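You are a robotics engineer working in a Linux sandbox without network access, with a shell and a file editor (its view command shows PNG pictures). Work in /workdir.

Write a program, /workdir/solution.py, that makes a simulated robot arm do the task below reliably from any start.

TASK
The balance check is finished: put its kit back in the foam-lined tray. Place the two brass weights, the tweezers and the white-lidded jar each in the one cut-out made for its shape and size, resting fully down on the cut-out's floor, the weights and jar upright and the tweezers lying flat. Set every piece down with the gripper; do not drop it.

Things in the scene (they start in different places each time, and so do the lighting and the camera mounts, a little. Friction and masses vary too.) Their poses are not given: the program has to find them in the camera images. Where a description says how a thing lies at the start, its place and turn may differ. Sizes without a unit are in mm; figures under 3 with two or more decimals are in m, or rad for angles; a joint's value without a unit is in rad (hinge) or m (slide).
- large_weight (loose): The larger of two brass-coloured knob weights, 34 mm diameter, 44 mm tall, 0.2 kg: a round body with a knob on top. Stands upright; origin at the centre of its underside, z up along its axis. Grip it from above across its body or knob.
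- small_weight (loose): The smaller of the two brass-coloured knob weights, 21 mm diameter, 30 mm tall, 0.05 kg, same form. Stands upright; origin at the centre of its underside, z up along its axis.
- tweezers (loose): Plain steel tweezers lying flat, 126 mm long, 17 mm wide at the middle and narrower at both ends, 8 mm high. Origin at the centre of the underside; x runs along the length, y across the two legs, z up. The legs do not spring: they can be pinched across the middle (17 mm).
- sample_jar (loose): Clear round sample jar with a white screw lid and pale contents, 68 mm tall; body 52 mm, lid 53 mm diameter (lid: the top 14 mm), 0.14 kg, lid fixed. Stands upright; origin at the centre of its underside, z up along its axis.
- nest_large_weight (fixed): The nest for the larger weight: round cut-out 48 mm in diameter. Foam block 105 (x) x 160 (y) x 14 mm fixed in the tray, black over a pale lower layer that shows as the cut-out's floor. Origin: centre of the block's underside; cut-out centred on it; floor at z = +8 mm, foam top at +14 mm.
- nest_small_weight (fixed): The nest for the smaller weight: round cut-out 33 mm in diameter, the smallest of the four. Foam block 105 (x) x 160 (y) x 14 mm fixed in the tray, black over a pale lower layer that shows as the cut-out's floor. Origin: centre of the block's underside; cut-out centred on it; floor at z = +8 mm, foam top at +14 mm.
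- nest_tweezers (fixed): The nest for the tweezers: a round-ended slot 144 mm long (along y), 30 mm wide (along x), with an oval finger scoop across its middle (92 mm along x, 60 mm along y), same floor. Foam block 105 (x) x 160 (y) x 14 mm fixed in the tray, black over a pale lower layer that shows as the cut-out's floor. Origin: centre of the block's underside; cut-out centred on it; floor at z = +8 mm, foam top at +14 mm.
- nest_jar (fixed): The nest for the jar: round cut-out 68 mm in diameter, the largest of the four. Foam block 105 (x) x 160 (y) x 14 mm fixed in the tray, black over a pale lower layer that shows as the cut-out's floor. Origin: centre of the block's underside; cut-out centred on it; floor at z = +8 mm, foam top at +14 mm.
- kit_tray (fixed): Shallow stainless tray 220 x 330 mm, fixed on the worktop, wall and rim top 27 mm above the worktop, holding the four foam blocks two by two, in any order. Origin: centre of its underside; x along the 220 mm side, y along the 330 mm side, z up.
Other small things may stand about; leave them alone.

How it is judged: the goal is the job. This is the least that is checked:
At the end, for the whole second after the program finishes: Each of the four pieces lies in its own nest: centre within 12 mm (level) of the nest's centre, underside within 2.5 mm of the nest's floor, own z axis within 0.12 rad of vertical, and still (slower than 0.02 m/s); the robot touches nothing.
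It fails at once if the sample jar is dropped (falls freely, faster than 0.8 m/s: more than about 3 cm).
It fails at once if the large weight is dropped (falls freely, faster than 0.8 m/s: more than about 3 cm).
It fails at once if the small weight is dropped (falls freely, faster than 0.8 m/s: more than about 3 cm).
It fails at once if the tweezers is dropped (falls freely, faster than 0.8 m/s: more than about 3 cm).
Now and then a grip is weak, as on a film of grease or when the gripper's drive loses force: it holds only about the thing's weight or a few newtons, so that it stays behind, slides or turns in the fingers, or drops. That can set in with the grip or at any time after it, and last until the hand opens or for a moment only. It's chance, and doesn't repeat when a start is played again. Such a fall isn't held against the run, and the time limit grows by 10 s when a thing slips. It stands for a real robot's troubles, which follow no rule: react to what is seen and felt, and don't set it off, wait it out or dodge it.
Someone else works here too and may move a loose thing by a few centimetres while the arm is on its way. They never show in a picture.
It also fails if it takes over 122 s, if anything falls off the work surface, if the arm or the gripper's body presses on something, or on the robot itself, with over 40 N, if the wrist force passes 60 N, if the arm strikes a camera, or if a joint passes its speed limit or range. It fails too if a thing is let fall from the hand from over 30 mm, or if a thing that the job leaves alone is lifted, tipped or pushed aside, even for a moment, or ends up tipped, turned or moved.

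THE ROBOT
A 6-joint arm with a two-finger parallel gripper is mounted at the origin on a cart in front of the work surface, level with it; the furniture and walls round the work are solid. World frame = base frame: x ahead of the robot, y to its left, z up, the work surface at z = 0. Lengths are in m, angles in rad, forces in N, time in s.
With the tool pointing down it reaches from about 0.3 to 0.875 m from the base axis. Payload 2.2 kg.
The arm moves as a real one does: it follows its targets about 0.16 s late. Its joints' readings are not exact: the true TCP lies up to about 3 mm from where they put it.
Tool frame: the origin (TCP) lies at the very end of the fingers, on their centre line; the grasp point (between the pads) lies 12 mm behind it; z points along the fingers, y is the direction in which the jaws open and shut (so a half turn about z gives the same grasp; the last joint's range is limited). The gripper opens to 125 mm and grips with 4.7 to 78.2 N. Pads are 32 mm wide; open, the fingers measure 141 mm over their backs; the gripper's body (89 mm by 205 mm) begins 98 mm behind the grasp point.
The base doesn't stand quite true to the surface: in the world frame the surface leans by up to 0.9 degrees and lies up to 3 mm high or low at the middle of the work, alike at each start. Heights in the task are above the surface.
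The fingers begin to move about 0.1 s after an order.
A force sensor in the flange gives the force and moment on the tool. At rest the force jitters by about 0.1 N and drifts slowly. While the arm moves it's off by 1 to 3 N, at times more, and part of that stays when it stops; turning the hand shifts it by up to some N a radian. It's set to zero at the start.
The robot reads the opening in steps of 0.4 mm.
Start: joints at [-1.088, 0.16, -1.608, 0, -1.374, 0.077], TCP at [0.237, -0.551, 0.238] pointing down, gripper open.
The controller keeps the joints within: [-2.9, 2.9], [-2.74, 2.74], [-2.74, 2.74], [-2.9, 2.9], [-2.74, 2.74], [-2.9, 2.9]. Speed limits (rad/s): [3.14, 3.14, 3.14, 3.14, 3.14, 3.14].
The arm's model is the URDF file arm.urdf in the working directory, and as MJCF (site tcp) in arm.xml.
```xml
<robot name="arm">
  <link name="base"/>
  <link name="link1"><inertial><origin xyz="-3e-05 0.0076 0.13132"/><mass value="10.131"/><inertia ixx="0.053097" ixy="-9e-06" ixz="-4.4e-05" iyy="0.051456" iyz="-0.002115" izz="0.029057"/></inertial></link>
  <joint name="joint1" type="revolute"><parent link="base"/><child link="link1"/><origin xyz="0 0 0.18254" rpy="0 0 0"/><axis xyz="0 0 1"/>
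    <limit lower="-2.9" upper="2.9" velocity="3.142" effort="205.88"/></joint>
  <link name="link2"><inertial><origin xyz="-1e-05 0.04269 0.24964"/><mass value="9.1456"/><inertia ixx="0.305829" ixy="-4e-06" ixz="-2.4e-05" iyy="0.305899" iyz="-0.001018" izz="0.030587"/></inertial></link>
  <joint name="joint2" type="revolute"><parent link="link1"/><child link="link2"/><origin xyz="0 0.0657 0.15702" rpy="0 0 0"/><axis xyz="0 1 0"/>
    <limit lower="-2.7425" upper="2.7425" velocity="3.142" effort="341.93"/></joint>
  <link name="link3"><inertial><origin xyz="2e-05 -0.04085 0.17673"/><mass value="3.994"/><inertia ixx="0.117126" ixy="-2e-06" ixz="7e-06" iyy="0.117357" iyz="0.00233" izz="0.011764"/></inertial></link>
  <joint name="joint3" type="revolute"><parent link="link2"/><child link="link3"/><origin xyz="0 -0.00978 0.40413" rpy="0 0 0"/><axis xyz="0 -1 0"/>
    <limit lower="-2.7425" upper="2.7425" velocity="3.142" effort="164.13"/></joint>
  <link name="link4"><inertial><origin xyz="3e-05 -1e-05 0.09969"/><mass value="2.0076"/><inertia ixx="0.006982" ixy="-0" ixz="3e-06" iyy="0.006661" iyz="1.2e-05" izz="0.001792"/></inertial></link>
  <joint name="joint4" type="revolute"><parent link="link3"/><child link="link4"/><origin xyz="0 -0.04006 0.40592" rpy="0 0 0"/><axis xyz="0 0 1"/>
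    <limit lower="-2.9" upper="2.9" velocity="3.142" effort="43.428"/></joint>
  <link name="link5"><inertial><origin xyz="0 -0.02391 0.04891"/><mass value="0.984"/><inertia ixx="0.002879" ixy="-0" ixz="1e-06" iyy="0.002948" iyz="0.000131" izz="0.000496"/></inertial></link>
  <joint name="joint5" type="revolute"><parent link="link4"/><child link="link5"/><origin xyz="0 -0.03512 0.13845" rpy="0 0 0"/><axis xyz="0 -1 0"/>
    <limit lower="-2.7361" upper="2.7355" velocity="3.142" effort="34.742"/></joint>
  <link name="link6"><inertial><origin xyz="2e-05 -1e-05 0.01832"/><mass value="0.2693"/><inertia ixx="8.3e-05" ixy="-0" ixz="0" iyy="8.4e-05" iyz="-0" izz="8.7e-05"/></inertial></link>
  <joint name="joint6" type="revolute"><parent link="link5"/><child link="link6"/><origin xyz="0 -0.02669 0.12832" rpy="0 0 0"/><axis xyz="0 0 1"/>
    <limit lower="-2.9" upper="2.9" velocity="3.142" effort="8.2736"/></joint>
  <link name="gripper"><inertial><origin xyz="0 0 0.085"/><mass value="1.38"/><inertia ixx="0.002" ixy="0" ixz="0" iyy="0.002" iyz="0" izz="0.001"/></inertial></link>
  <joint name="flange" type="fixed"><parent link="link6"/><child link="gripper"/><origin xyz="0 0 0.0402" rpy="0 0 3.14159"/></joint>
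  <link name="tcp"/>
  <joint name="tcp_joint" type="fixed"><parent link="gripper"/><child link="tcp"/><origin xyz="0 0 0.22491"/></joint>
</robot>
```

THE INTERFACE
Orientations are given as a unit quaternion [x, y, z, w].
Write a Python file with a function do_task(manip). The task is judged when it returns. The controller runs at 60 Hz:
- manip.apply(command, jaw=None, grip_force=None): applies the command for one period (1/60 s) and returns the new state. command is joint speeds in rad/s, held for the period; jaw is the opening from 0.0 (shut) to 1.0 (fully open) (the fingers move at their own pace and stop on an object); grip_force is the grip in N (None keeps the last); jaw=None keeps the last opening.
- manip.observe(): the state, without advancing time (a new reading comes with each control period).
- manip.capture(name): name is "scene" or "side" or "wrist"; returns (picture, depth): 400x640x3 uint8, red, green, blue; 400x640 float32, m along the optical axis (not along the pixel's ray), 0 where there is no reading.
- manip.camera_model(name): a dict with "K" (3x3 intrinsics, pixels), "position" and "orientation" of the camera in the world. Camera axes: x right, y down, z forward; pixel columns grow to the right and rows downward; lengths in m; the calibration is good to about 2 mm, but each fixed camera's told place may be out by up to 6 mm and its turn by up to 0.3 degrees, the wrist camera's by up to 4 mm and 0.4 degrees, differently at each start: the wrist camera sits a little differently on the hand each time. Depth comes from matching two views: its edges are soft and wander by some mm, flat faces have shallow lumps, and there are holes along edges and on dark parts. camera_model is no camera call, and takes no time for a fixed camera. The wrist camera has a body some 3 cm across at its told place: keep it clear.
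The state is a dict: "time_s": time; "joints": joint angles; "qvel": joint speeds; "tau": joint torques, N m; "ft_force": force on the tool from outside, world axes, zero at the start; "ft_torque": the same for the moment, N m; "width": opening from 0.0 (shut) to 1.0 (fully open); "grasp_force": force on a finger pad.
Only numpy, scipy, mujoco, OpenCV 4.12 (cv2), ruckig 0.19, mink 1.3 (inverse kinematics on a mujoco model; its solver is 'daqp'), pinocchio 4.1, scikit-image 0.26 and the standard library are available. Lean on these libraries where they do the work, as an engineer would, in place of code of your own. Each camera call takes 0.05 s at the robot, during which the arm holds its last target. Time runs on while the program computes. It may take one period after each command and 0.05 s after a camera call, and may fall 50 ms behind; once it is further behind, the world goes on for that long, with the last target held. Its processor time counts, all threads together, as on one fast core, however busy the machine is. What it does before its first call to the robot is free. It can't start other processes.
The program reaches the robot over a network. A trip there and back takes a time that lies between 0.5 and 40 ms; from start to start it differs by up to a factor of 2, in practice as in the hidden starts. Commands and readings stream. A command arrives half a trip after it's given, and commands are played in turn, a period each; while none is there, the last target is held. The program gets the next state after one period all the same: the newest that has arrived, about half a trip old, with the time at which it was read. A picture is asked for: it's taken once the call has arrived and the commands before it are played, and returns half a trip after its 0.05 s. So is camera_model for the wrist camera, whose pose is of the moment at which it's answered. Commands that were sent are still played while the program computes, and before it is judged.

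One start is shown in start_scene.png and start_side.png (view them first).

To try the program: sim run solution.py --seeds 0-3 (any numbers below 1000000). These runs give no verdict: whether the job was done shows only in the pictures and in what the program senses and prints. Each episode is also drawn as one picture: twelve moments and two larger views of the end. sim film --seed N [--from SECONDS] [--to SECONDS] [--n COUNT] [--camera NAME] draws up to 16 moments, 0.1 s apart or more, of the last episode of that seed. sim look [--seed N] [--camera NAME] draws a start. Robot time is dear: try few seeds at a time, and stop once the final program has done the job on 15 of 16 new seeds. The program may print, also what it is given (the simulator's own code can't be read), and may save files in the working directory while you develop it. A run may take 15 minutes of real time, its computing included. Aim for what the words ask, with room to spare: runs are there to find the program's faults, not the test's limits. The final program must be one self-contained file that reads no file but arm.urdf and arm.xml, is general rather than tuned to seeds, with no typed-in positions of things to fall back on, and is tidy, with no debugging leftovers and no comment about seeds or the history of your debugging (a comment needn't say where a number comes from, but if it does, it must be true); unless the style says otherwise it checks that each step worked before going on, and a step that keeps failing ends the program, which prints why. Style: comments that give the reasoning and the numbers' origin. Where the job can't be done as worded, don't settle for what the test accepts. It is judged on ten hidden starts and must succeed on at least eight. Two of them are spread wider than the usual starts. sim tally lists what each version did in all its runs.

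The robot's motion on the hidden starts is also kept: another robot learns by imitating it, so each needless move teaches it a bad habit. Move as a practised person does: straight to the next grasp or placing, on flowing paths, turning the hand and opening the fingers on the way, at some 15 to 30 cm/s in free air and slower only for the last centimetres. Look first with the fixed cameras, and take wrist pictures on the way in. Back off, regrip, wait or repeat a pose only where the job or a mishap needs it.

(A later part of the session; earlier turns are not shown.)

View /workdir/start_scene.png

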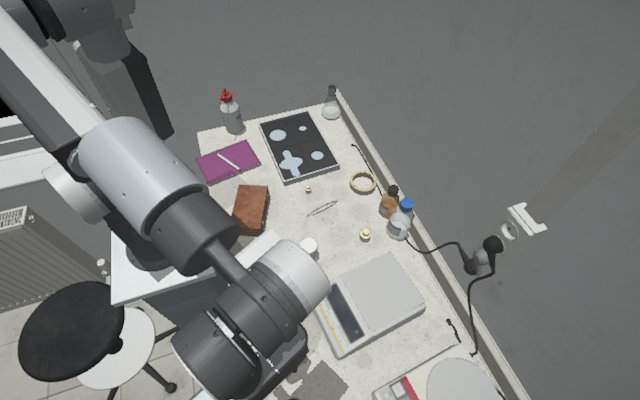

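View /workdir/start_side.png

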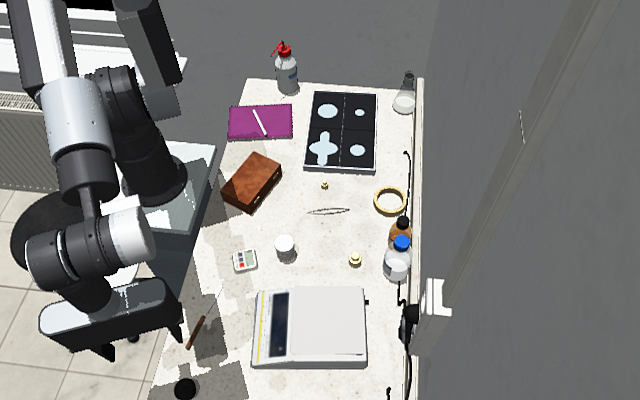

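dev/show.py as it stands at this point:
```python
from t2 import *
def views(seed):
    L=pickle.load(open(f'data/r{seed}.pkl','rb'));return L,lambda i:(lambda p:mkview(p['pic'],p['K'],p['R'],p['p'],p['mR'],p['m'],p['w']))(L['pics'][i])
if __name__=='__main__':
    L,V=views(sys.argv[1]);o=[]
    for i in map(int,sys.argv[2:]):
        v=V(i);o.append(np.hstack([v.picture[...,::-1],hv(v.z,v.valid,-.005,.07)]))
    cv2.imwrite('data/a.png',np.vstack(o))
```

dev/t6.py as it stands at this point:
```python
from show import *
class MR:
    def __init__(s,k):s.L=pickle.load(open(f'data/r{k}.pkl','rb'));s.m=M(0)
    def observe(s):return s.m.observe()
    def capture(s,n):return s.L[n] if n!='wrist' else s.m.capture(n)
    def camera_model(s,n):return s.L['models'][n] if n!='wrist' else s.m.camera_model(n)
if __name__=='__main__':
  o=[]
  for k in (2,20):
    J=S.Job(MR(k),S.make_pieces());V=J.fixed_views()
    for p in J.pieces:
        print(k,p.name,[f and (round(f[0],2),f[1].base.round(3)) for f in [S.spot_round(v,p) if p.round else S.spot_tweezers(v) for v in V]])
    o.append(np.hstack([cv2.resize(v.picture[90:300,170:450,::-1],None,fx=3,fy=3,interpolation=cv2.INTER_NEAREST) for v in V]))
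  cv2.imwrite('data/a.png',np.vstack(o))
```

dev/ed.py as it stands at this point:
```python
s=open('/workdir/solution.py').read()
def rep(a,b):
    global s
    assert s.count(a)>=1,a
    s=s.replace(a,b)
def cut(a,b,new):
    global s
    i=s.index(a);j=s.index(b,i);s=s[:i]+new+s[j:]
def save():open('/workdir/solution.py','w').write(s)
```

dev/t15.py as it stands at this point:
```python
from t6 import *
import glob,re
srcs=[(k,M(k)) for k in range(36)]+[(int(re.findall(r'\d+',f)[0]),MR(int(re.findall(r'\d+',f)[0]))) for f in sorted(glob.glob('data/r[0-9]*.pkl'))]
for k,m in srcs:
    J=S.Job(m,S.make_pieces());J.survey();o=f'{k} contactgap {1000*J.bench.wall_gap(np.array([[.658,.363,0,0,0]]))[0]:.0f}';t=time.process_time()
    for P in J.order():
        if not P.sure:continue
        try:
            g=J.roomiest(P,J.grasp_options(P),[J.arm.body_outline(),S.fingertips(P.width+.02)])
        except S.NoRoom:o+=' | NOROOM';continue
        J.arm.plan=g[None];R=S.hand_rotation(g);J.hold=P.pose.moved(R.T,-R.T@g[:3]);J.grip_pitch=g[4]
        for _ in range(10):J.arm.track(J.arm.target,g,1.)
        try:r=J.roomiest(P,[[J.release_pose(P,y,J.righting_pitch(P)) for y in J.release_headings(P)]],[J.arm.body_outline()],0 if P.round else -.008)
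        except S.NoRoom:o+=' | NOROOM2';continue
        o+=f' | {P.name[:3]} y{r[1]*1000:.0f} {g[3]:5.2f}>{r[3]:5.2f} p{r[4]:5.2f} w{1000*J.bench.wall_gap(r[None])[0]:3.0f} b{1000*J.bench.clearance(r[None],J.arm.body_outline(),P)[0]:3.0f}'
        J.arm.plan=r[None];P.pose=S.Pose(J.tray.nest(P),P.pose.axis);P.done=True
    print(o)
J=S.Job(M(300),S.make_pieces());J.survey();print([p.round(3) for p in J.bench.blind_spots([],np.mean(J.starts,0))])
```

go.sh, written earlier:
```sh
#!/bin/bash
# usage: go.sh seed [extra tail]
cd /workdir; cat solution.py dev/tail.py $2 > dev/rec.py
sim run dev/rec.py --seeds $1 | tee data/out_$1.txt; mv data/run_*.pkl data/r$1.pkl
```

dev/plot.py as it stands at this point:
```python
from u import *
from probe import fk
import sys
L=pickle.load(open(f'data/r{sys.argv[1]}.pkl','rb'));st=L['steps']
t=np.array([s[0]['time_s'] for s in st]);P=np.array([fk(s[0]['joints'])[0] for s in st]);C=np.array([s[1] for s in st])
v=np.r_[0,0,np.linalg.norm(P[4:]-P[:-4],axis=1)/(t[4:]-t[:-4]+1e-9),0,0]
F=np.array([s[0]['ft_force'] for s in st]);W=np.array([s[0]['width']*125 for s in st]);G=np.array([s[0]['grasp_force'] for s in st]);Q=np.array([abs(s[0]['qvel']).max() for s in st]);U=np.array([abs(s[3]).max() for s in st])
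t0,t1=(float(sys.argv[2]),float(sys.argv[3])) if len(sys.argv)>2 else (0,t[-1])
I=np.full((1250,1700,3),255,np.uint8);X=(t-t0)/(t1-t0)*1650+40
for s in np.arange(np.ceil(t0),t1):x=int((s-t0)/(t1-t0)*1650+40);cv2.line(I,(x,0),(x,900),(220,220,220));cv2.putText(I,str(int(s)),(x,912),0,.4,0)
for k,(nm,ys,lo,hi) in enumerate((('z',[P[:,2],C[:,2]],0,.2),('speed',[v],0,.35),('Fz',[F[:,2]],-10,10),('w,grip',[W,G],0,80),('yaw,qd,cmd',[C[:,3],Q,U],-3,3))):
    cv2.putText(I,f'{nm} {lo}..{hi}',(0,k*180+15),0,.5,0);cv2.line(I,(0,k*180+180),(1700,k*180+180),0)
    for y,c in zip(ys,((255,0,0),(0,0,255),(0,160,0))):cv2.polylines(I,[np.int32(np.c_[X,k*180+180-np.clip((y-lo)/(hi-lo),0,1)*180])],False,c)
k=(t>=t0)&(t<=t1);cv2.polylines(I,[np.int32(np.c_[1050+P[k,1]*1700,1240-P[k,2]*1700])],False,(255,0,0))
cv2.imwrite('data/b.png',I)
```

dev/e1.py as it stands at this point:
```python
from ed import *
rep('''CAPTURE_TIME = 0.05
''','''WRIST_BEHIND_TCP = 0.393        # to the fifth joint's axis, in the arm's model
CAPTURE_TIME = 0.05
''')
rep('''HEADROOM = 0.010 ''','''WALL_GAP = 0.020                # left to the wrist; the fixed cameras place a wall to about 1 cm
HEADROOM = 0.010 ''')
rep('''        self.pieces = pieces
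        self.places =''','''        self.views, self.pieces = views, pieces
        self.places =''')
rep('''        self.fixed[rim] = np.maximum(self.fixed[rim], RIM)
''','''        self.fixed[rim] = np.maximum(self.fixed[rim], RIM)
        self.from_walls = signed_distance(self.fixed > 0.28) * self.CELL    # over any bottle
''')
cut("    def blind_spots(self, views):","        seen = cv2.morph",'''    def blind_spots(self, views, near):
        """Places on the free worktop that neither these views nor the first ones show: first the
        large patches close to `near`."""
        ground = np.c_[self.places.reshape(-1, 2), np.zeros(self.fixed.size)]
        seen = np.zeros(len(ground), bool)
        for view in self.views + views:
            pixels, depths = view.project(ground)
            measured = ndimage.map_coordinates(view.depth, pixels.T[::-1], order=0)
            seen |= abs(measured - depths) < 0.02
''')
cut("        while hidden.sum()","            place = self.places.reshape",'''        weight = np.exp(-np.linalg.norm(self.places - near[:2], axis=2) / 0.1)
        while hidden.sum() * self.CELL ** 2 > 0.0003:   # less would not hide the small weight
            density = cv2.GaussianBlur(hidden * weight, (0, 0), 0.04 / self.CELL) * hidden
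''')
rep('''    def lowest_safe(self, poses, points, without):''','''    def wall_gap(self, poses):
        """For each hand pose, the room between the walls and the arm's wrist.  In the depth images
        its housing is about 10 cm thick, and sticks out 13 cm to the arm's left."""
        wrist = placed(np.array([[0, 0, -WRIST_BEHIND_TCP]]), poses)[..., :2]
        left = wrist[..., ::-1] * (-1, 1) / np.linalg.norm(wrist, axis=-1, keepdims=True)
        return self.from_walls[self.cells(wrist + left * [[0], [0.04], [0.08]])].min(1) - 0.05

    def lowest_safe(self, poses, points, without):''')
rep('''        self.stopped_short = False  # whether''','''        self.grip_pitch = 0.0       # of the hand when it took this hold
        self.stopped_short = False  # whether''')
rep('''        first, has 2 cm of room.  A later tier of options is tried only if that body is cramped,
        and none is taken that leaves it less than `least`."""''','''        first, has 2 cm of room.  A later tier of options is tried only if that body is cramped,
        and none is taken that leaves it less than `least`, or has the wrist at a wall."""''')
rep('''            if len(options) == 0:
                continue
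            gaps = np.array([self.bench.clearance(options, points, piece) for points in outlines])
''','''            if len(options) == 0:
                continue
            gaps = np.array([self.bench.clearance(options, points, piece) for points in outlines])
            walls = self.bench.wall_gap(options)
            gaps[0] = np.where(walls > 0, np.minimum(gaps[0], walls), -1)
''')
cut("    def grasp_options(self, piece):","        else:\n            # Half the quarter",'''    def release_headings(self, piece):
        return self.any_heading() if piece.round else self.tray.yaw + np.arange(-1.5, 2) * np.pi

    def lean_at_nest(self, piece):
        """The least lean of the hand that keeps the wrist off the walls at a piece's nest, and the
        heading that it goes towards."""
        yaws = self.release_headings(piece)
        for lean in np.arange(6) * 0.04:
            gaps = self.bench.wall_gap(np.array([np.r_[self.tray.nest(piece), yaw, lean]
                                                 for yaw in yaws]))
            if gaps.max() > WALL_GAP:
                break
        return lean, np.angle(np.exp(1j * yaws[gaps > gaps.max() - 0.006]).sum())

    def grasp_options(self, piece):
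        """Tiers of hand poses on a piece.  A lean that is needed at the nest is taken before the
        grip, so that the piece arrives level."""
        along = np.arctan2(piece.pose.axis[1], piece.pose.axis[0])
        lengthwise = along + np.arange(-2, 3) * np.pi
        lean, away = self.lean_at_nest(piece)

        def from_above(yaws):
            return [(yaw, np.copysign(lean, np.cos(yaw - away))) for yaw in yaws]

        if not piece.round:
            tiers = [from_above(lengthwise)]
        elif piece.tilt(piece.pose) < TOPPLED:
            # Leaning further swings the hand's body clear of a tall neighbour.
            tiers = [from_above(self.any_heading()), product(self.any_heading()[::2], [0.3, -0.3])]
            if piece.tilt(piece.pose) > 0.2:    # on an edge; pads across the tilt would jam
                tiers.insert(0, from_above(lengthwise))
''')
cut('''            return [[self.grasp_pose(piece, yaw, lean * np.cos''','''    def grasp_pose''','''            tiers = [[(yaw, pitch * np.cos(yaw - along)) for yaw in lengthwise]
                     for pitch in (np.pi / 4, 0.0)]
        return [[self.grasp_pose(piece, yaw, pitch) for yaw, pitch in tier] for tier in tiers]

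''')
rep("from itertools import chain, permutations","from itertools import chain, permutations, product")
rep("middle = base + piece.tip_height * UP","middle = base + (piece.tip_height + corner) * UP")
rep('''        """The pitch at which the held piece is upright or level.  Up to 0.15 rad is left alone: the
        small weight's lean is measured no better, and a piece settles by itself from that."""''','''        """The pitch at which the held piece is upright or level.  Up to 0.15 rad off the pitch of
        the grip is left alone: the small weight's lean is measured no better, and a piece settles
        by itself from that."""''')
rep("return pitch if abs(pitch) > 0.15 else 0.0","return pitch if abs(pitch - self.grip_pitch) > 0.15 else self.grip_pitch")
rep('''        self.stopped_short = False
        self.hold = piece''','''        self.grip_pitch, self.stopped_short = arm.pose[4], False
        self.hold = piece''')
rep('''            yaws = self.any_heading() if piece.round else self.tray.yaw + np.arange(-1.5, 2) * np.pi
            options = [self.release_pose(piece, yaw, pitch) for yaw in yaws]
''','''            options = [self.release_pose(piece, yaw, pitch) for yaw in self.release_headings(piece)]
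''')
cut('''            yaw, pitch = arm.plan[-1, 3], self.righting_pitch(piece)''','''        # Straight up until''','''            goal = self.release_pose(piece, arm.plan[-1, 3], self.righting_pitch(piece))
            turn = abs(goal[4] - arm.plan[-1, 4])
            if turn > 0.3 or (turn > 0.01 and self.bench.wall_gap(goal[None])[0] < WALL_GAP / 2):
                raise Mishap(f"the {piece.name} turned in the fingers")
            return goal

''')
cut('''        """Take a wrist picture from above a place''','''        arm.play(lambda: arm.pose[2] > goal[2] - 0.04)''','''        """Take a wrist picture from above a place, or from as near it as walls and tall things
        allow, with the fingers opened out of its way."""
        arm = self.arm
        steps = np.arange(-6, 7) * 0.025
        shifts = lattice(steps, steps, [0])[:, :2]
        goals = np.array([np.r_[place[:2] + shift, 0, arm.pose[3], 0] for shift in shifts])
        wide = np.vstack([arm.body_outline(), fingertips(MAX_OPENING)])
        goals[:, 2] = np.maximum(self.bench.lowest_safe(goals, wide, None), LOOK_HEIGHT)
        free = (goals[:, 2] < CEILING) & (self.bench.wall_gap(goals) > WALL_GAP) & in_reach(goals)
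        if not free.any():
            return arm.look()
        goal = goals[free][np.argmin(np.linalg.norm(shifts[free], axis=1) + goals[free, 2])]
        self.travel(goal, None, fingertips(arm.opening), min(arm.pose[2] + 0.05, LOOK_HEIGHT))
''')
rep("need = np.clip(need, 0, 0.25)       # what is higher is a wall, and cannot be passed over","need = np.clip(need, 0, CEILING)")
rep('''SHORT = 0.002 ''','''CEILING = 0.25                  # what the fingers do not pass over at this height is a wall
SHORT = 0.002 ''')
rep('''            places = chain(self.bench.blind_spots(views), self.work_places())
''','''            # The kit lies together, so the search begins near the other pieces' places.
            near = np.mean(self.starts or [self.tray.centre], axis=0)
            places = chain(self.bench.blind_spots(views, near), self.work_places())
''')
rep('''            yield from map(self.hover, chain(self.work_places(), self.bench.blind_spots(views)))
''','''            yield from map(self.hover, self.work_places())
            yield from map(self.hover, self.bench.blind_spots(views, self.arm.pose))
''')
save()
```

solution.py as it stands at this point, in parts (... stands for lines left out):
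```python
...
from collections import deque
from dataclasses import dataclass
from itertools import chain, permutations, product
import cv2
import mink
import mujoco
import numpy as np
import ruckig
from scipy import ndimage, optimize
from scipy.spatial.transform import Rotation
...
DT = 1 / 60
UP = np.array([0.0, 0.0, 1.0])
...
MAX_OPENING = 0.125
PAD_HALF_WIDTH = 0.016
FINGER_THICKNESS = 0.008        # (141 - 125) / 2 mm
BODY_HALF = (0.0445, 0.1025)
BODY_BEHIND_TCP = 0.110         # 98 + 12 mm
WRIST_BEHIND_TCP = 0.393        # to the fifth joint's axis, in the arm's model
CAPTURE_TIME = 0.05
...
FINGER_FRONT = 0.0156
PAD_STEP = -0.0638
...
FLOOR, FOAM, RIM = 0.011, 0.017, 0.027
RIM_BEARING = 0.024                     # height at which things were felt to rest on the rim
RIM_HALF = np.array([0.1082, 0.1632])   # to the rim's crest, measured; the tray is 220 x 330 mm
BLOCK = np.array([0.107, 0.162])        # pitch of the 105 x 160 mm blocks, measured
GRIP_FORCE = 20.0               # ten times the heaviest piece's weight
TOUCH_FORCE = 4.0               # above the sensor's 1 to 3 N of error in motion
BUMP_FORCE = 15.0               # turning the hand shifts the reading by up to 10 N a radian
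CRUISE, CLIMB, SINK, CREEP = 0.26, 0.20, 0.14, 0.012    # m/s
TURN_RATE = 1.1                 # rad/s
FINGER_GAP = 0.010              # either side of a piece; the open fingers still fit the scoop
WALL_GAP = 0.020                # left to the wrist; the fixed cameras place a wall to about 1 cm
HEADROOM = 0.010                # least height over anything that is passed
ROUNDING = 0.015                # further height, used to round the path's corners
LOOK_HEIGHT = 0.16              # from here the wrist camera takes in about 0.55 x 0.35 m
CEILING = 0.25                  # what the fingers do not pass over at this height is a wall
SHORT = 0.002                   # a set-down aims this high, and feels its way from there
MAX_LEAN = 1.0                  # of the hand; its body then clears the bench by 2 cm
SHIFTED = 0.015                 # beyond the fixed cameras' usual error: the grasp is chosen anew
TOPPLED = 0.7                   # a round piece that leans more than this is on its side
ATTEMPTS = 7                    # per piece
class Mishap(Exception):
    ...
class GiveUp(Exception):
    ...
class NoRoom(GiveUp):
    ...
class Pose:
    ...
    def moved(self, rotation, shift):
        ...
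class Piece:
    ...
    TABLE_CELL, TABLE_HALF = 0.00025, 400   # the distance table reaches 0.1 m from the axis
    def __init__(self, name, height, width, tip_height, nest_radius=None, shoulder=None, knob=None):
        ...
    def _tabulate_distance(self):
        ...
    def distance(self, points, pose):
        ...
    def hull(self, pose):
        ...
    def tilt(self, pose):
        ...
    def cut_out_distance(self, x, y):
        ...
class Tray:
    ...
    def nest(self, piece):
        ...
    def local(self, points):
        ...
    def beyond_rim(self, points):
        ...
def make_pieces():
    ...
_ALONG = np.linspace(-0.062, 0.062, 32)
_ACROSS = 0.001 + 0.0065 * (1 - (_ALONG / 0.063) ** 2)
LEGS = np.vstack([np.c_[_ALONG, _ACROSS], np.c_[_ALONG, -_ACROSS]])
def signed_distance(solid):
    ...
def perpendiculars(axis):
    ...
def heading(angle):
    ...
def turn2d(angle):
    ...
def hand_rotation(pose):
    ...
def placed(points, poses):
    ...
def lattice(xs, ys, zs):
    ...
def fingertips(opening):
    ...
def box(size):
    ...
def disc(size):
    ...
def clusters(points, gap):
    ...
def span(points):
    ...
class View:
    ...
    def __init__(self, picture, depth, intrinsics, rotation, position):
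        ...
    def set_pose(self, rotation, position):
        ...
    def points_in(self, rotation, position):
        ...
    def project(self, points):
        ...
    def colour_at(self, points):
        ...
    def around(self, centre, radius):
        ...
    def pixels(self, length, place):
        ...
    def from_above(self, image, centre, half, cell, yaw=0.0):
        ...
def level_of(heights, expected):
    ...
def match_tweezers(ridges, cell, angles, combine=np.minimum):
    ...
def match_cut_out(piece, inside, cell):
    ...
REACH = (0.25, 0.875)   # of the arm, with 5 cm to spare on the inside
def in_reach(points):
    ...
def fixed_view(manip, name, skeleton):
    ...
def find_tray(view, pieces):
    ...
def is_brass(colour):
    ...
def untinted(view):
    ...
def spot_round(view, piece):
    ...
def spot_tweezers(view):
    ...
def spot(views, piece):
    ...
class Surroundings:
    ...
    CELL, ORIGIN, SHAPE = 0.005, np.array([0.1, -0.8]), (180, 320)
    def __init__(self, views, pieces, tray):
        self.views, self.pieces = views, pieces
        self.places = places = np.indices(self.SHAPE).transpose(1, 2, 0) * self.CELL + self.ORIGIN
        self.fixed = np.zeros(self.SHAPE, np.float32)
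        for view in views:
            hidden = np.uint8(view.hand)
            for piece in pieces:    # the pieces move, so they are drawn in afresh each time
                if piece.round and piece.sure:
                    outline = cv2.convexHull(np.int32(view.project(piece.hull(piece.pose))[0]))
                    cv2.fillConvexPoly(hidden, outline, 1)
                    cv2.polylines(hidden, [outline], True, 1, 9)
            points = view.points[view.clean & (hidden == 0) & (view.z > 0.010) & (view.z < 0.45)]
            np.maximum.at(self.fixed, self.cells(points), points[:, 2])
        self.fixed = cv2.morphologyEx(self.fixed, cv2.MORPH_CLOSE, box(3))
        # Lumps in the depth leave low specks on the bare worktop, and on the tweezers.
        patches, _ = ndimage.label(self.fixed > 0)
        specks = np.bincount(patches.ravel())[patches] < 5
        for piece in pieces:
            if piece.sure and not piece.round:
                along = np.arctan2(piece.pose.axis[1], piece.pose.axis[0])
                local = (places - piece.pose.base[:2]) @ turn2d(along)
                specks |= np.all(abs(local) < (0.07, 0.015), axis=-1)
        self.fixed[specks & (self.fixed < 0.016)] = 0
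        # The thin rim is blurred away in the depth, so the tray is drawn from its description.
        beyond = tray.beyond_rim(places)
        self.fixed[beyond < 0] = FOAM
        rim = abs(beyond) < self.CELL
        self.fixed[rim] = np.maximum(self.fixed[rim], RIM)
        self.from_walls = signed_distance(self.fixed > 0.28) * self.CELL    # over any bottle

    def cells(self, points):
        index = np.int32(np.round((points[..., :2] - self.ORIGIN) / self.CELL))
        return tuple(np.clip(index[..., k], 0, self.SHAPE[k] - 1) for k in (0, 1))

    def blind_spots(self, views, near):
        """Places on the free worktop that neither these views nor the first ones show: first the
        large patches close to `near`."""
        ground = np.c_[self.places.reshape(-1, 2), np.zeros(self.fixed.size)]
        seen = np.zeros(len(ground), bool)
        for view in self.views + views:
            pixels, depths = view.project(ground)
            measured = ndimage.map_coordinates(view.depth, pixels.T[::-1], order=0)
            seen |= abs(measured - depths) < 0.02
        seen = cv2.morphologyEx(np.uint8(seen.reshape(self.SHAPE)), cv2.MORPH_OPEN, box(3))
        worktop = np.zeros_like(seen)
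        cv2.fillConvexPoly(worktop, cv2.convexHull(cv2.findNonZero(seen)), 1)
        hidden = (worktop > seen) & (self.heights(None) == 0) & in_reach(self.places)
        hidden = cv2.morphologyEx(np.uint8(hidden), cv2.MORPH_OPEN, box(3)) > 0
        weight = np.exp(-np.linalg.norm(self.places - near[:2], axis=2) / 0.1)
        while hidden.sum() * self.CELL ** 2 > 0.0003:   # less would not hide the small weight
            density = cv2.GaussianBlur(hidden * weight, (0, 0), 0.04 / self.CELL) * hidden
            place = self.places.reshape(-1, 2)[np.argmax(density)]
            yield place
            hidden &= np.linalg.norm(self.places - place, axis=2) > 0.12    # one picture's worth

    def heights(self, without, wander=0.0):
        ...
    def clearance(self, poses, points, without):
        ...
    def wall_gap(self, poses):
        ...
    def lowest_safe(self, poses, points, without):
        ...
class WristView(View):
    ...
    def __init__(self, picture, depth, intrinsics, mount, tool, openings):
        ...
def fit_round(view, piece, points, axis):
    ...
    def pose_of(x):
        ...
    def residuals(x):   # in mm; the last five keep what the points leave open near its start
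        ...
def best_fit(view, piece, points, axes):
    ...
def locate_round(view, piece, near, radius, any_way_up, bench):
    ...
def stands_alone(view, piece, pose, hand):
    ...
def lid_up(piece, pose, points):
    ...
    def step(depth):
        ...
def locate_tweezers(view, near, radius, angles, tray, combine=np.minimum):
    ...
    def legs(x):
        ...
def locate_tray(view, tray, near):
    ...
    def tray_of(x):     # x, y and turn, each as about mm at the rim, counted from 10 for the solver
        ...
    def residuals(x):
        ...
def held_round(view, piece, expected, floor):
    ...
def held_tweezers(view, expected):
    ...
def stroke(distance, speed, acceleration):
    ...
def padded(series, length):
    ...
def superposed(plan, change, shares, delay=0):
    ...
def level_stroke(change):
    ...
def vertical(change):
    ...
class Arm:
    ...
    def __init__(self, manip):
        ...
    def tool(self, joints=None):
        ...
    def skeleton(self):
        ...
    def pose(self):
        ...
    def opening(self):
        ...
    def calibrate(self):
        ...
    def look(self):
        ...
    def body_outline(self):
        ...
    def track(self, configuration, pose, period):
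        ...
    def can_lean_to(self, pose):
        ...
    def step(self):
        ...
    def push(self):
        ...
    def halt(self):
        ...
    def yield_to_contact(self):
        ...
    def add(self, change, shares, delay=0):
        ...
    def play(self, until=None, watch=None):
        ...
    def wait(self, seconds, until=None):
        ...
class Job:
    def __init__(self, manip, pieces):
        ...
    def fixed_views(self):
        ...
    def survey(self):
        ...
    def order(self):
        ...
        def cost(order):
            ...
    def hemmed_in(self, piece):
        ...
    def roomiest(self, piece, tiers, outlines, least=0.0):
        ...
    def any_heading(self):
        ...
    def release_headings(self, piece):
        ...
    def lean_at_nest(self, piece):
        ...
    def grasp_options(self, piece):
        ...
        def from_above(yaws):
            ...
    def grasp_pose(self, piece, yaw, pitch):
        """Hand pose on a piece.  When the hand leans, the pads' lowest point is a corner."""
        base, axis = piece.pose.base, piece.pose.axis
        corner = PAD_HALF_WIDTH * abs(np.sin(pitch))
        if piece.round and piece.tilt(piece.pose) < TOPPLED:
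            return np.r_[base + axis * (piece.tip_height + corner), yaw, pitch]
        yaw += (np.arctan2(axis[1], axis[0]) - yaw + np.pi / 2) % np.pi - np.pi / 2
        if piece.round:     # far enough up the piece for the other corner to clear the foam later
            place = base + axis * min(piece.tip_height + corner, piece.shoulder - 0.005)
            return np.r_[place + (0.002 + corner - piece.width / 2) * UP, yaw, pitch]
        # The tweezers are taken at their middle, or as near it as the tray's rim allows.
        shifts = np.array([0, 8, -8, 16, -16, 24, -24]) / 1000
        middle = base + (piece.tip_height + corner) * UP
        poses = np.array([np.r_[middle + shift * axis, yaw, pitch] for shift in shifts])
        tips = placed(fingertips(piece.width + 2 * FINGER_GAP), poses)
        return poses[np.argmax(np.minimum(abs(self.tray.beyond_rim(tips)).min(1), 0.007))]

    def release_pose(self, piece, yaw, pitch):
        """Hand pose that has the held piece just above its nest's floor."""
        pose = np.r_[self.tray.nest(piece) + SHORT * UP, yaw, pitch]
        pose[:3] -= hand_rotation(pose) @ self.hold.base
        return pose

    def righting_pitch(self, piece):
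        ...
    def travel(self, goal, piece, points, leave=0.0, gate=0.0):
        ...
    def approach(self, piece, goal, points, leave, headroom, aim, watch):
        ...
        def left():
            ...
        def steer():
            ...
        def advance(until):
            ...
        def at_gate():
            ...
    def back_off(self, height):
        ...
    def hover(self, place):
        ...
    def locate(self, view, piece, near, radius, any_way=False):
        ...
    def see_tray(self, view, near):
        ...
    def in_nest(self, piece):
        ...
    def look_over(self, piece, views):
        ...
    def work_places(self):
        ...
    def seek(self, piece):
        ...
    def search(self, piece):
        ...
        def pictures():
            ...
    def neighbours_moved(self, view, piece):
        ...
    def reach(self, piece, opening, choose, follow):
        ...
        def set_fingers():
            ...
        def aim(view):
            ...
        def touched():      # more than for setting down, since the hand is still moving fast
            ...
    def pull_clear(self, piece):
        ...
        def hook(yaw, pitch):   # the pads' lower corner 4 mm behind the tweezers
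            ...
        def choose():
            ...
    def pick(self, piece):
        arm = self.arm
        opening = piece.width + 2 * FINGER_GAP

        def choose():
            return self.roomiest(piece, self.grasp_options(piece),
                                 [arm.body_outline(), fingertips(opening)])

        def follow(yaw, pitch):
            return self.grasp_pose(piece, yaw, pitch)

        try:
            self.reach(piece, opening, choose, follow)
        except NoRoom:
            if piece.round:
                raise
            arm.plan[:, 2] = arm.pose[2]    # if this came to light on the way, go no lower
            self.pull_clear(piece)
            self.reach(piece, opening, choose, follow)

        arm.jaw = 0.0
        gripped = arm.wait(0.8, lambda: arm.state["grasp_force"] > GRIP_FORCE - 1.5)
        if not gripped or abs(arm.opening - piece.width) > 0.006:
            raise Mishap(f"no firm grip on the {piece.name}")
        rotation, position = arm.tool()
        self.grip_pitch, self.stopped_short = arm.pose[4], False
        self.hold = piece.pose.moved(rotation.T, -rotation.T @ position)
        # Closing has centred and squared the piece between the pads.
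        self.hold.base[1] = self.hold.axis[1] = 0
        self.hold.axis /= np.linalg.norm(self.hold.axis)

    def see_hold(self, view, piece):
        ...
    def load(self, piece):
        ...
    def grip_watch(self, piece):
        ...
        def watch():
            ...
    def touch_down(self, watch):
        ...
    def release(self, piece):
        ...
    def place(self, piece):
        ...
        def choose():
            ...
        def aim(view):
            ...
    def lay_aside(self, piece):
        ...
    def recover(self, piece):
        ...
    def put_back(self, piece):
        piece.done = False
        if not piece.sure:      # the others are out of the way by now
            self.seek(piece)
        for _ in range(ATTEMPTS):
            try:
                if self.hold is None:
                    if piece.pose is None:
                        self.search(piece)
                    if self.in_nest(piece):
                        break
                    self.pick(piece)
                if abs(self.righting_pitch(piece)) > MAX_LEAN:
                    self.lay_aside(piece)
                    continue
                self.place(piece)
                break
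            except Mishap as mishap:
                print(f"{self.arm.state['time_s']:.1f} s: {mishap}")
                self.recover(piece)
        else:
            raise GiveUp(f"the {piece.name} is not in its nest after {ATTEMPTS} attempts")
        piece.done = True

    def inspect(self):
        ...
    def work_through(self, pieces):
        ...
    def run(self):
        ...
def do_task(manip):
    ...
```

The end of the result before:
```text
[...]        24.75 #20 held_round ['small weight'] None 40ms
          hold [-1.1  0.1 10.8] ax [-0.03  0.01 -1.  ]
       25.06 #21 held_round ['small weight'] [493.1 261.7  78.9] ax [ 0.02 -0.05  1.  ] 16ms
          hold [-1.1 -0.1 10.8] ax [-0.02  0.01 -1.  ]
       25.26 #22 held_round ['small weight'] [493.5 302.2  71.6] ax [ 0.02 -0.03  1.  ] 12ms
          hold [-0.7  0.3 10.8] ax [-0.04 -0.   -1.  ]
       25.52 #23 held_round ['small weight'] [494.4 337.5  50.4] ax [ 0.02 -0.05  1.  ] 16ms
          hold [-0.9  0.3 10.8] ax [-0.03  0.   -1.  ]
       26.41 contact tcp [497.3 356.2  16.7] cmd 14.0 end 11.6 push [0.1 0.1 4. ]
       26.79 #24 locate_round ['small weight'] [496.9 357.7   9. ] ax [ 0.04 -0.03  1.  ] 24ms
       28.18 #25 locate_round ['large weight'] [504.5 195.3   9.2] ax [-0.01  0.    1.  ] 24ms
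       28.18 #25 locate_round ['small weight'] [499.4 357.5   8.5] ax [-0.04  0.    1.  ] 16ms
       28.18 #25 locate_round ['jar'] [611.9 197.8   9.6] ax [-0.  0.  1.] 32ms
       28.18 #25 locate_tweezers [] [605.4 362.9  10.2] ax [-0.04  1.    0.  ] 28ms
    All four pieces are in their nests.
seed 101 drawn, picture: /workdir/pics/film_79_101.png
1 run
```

```bash
cd /workdir; sed -n '/18\.3/,/25\.1 s/p' data/out_300.txt; python dev/show.py 300 16 17; cp data/a.png data/c.png; cat > dev/t20.py <<'E'
from t6 import *
L,V=views(300);np.set_printoptions(linewidth=220,suppress=True)
v=V(16);p=v.points[v.clean&~v.hand];p=p[(abs(p[:,0]-.58)<.02)&(abs(p[:,1]+.3)<.05)]
im=np.zeros((600,1600,3),np.uint8)
for i in (16,17,18):
  v=V(i);p=v.points[v.clean&~v.hand];p=p[(abs(p[:,0]-.58)<.02)&(abs(p[:,1]+.3)<.05)&(p[:,2]<.11)]
  im[(580-p[:,2]*5000).astype(int).clip(0,599),((p[:,1]+.35)*5000).astype(int)]=255
J=S.Job(MR(300),S.make_pieces());J.survey();print([(round(y,3),int(1000*J.bench.fixed[J.bench.cells(np.array([.58,y]))])) for y in np.arange(-.33,-.27,.005)])
for g in range(0,600,50):cv2.line(im,(0,580-g),(1599,580-g),(0,70,0))
for g in range(0,1600,50):cv2.line(im,(g,0),(g,599),(0,70,0))
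# fingers
P=[]
for i in range(0,23):
  v=V(i);q=v.in_tool[v.clean];q=q[(abs(q[:,0])<.03)&(q[:,2]<0)&(q[:,2]>-.115)&(abs(q[:,1])<.1)&(abs(q[:,1])>L['pics'][i]['w']/2-.003)]
  P.append(np.c_[abs(q[:,1])-L['pics'][i]['w']/2,q[:,2],q[:,0]])
P=np.vstack(P);im[(580+P[:,1]*5000).astype(int).clip(0,599),(700+P[:,0]*5000).astype(int)]=255;im[(580+P[:,1]*5000).astype(int).clip(0,599),(1400+P[:,2]*5000).astype(int)]=255
cv2.imwrite('data/b.png',im)
E
python dev/t20.py
```

View /workdir/data/c.png

View /workdir/data/b.png

```text
       18.39 #15 locate_round ['large weight'] [598.2 129.4   9.5] ax [0.01 0.01 1.  ] 28ms
       21.73 #16 locate_tray [] None 8ms
       21.73 #16 locate_tweezers [] [ 578.5 -281.2    1.3] ax [0.99 0.16 0.  ] 171ms
    21.73 PICK tweezers [ 578.5 -281.2    1.3] ax [0.99 0.16 0.  ] nest [613.  291.5   9.5]
       23.73 contact tcp [ 578.7 -283.2   62.4] cmd 38.9 end 2.8 push [-2.3  5.3 14.1]
    23.8 s: the hand bumped into something
       23.87 #17 locate_tray [] None 8ms
       23.87 #17 locate_tweezers [] [ 577.4 -281.     0.7] ax [0.99 0.17 0.  ] 152ms
    23.87 PICK tweezers [ 577.4 -281.     0.7] ax [0.99 0.17 0.  ] nest [613.  291.5   9.5]
       24.39 contact tcp [ 579.7 -281.7   57.1] cmd 34.7 end 2.2 push [-1.6  6.1 14.1]
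    24.4 s: the hand bumped into something
       24.52 #18 locate_tray [] None 8ms
       24.52 #18 locate_tweezers [] [ 578.9 -280.9    1.3] ax [0.99 0.16 0.  ] 169ms
    24.52 PICK tweezers [ 578.9 -280.9    1.3] ax [0.99 0.16 0.  ] nest [613.  291.5   9.5]
       25.00 contact tcp [ 578.2 -281.6   54.7] cmd 36.3 end 2.8 push [-5.   5.4 14.3]
    25.1 s: the hand bumped into something
[(np.float64(-0.33), 92), (np.float64(-0.325), 93), (np.float64(-0.32), 0), (np.float64(-0.315), 0), (np.float64(-0.31), 0), (np.float64(-0.305), 0), (np.float64(-0.3), 0), (np.float64(-0.295), 0), (np.float64(-0.29), 0), (np.float64(-0.285), 0), (np.float64(-0.28), 0), (np.float64(-0.275), 0)]
```

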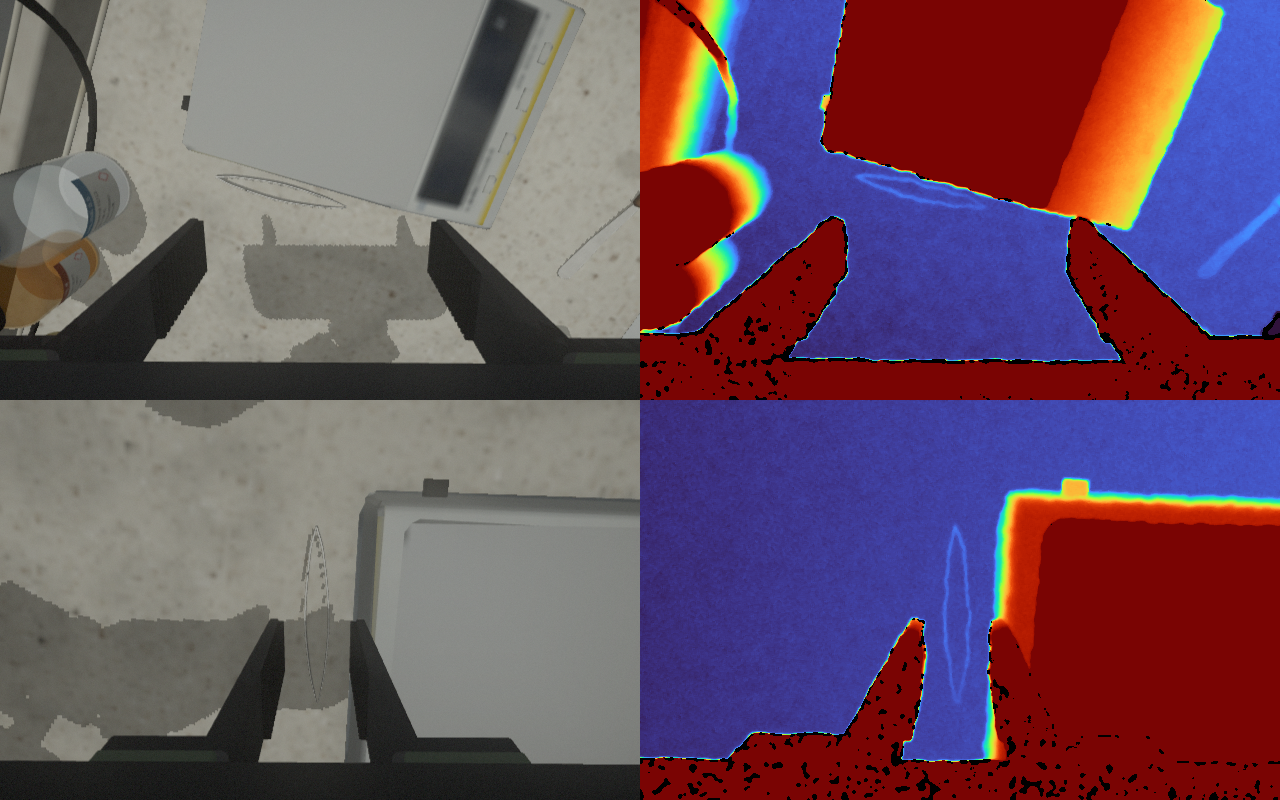

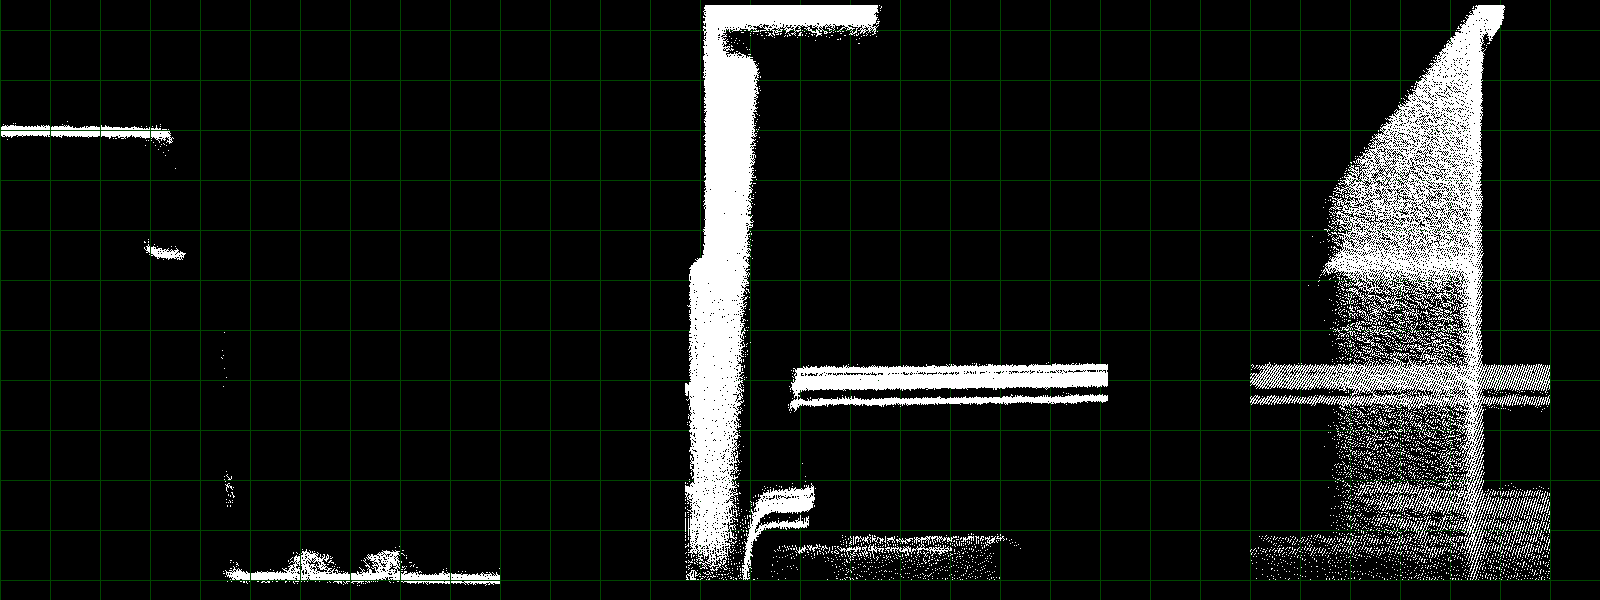

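```bash
cd /workdir; cat > dev/e1.py <<'E'
from ed import *
rep('''        self.views, self.pieces = views, pieces
''','''        self.pieces = pieces
''')
rep('''        # The thin rim is blurred away''','''        # A thing may go on where it hides the ground: the balance's housing does so for 2 cm behind
        # its pan.  That is a matter for the fingers only, so it is drawn lower than the hand's body.
        self.seen = self.ground_shown(views)
        behind = np.minimum(cv2.dilate(self.fixed, disc(0.04 / self.CELL)), 0.08)
        self.fixed = np.where(self.seen | (self.fixed > 0), self.fixed, behind)
        # The thin rim is blurred away''')
cut("    def blind_spots(self, views, near):","        worktop = np.zeros_like(seen)",'''    def ground_shown(self, views):
        """Mask of the cells at which one of the views shows the worktop."""
        ground = np.c_[self.places.reshape(-1, 2), np.zeros(self.fixed.size)]
        shown = np.zeros(len(ground), bool)
        for view in views:
            pixels, depths = view.project(ground)
            measured = ndimage.map_coordinates(view.depth, pixels.T[::-1], order=0)
            shown |= abs(measured - depths) < 0.02
        return shown.reshape(self.SHAPE)

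    def blind_spots(self, views, near):
        """Places on the free worktop that neither these views nor the first ones show: first the
        large patches close to `near`."""
        seen = np.uint8(self.seen | self.ground_shown(views))
        seen = cv2.morphologyEx(seen, cv2.MORPH_OPEN, box(3))
''')
cut("        tips = placed(fingertips(piece.width + 2 * FINGER_GAP), poses)","    def release_pose",'''        tips = fingertips(piece.width + 2 * FINGER_GAP)
        from_rim = abs(self.tray.beyond_rim(placed(tips, poses))).min(1)
        pose = poses[np.argmax(np.minimum(from_rim, 0.007))]
        if self.tray.beyond_rim(pose) < 0.01:
            return pose
        # Close beside something, the finger on that side goes down only 3 mm from them, and draws
        # them away from it in closing.
        poses = pose + np.outer([0, 1, -1], np.r_[np.cross(UP, axis), 0, 0]) * (FINGER_GAP - 0.003)
        room = np.minimum(self.bench.clearance(poses, tips, piece), 0.012)
        return poses[np.argmax(room + (0.004, 0, 0))]

''')
rep('''        self.hold.axis /= np.linalg.norm(self.hold.axis)
''','''        self.hold.axis /= np.linalg.norm(self.hold.axis)
        piece.pose = self.hold.moved(rotation, position)
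''')
rep('''f"the {piece.name} is not in its nest after {ATTEMPTS} attempts"''','''f"{ATTEMPTS} attempts have not put the {piece.name} in place"''')
save()
E
(cd dev; python e1.py); awk 'length>100' solution.py; python dev/t15.py > data/t15b.txt; grep -c NOROOM data/t15b.txt; tail -1 data/t15b.txt
cat > dev/t21.py <<'E'
from t6 import *
hs=[]
for k in list(range(36))+[200,300]:
    J=S.Job(M(k),S.make_pieces());t=time.process_time();J.survey();t=time.process_time()-t;P=J.pieces[3]
    if k==300:P.pose=S.Pose(np.array([.5785,-.281,.001]),S.heading(.16))
    for p in J.pieces[:3]:p.pose=None
    g=J.grasp_pose(P,0,0);d=np.linalg.norm((g[:3]-P.pose.base)[:2])
    if d>.001:print(k,round(t,2),P.pose.base,(g[:3]-P.pose.base).round(4))
    h=J.bench.heights(None).T[::-1][40:260,20:160];hs.append(hv(h,h>0,0,.25))
cv2.imwrite('data/a.png',cv2.resize(np.hstack(hs[-5:]),None,fx=2.5,fy=2.5,interpolation=0))
E
python dev/t21.py
```

View /workdir/data/a.png

```text
        # its pan.  That is a matter for the fingers only, so it is drawn lower than the hand's body.
5
[array([ 0.39, -0.23]), array([ 0.585, -0.29 ]), array([0.3  , 0.045]), array([ 0.615, -0.055]), array([ 0.375, -0.605]), array([ 0.21, -0.47])]
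21 1.24 [ 0.6065 -0.258   0.    ] [-0.0005  0.007   0.0015]
```

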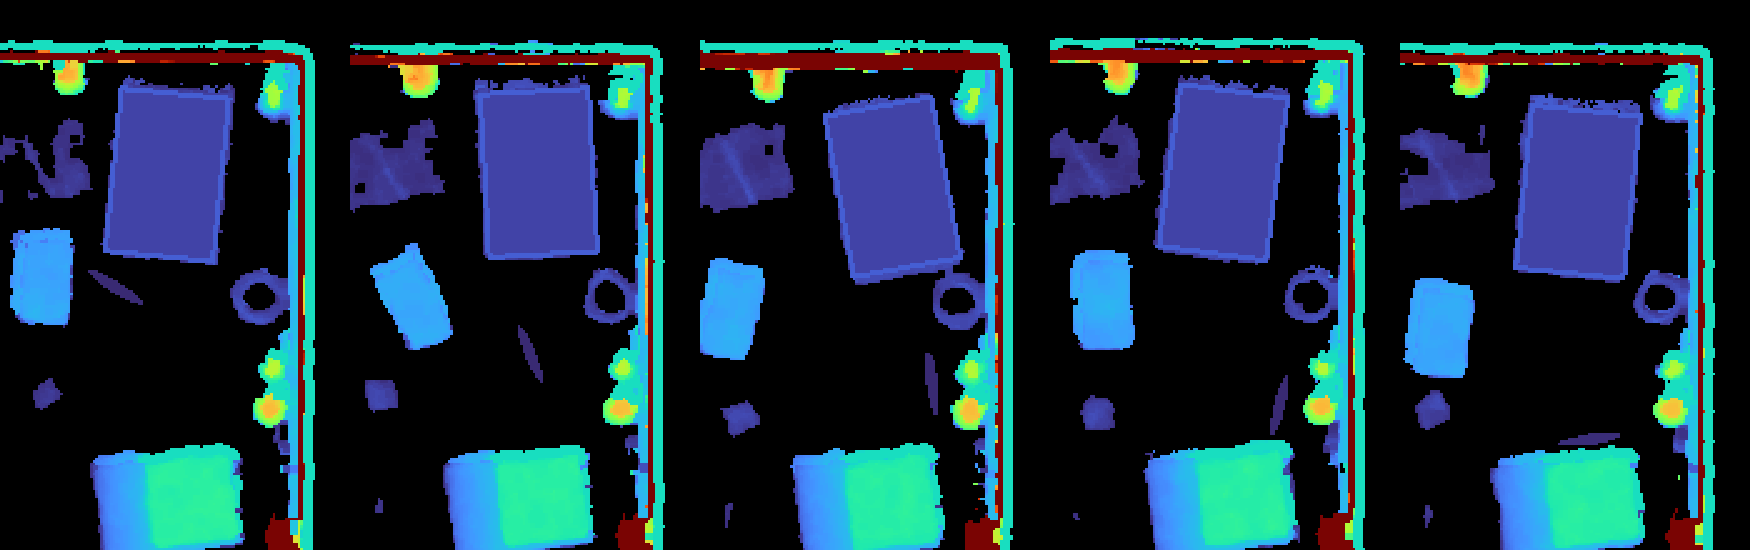

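```bash
cd /workdir; cat > dev/e1.py <<'E'
from ed import *
cut("        poses = pose + np.outer([0, 1, -1]","    def release_pose",'''        sides = np.outer([0, 1, -1], np.r_[np.cross(UP, axis), 0, 0])
        room = np.minimum(self.bench.clearance(pose + 0.015 * sides, tips, piece), 0.012)
        return pose + (FINGER_GAP - 0.003) * sides[np.argmax(room + (0.004, 0, 0))]

''')
rep('''        # its pan.  That is a matter for the fingers only, so it is drawn lower than the hand's body.''','''        # its pan.  That matters to the fingers only, so it is drawn lower than the hand's body.''')
save()
E
(cd dev; python e1.py); python dev/t21.py;  dev/go.sh 300 | (head -2; tail -24)
```

```text
21 1.18 [ 0.6065 -0.258   0.    ] [-0.0005  0.007   0.0015]
300 1.28 [ 0.5785 -0.281   0.001 ] [-0.0011  0.0069  0.0015]
seed 300: ran (30.17 s, 1.13 s of it while the program computed)
  peaks (forces smoothed over 0.04 s; joint_speed as a share of its limit): {'wrist_N': 19.61, 'joint_speed': 0.35}; upsets: ['sample_jar was moved 15 mm at 1.9 s']
seed 300 drawn, picture: /workdir/pics/film_80_300.png
1 run
```

```bash
cd /workdir; sed -n '/#15/,$p' data/out_300.txt; python dev/show.py 300 16 17 18
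```

View /workdir/data/a.png

```text
       18.37 #15 locate_round ['large weight'] [598.8 130.1   9.4] ax [-0.    0.01  1.  ] 28ms
       21.59 #16 locate_tray [] None 8ms
       21.59 #16 locate_tweezers [] [ 577.4 -280.9    1.2] ax [0.99 0.16 0.  ] 156ms
    21.59 PICK tweezers [ 577.4 -280.9    1.2] ax [0.99 0.16 0.  ] nest [612.5 292.    9.5]
       23.74 #17 locate_tweezers [] [ 5.784e+02 -2.810e+02 -2.000e-01] ax [0.99 0.16 0.  ] 24ms
       24.38 held [-0.2  0.   2.4] ax [1. 0. 0.] w 17.1 pose [ 0.5773 -0.274   0.0013  0.1646  0.    ]
       27.17 #18 held_tweezers [] [605.5 203.1  89.8] ax [ 0.29  0.96 -0.  ] 12ms
          hold [-0.2 -0.   2.4] ax [1. 0. 0.]
       27.17 #18 locate_tray [] [552.2 216.   -2.6] yaw -5.73 24ms
       27.55 #19 held_tweezers [] [611.9 274.8  48.3] ax [ 0.14  0.99 -0.05] 12ms
          hold [ 1.8 -0.   2.4] ax [1.   0.   0.05]
       27.55 #19 locate_tray [] [551.7 217.1  -3.7] yaw -5.65 28ms
       28.18 contact tcp [614.2 290.1  10.4] cmd 7.2 end 1.7 push [-0.7 -0.1  4.7]
       28.55 #20 locate_tweezers [] [614.8 290.8   9.3] ax [0.14 0.99 0.  ] 32ms
       28.82 contact tcp [612.  289.8  10.8] cmd 27.6 end 160.0 push [ 10.7  -1.4 -11.6]
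    Stopped: the hand bumped into something.
seed 300 drawn, picture: /workdir/pics/film_80_300.png
1 run
```

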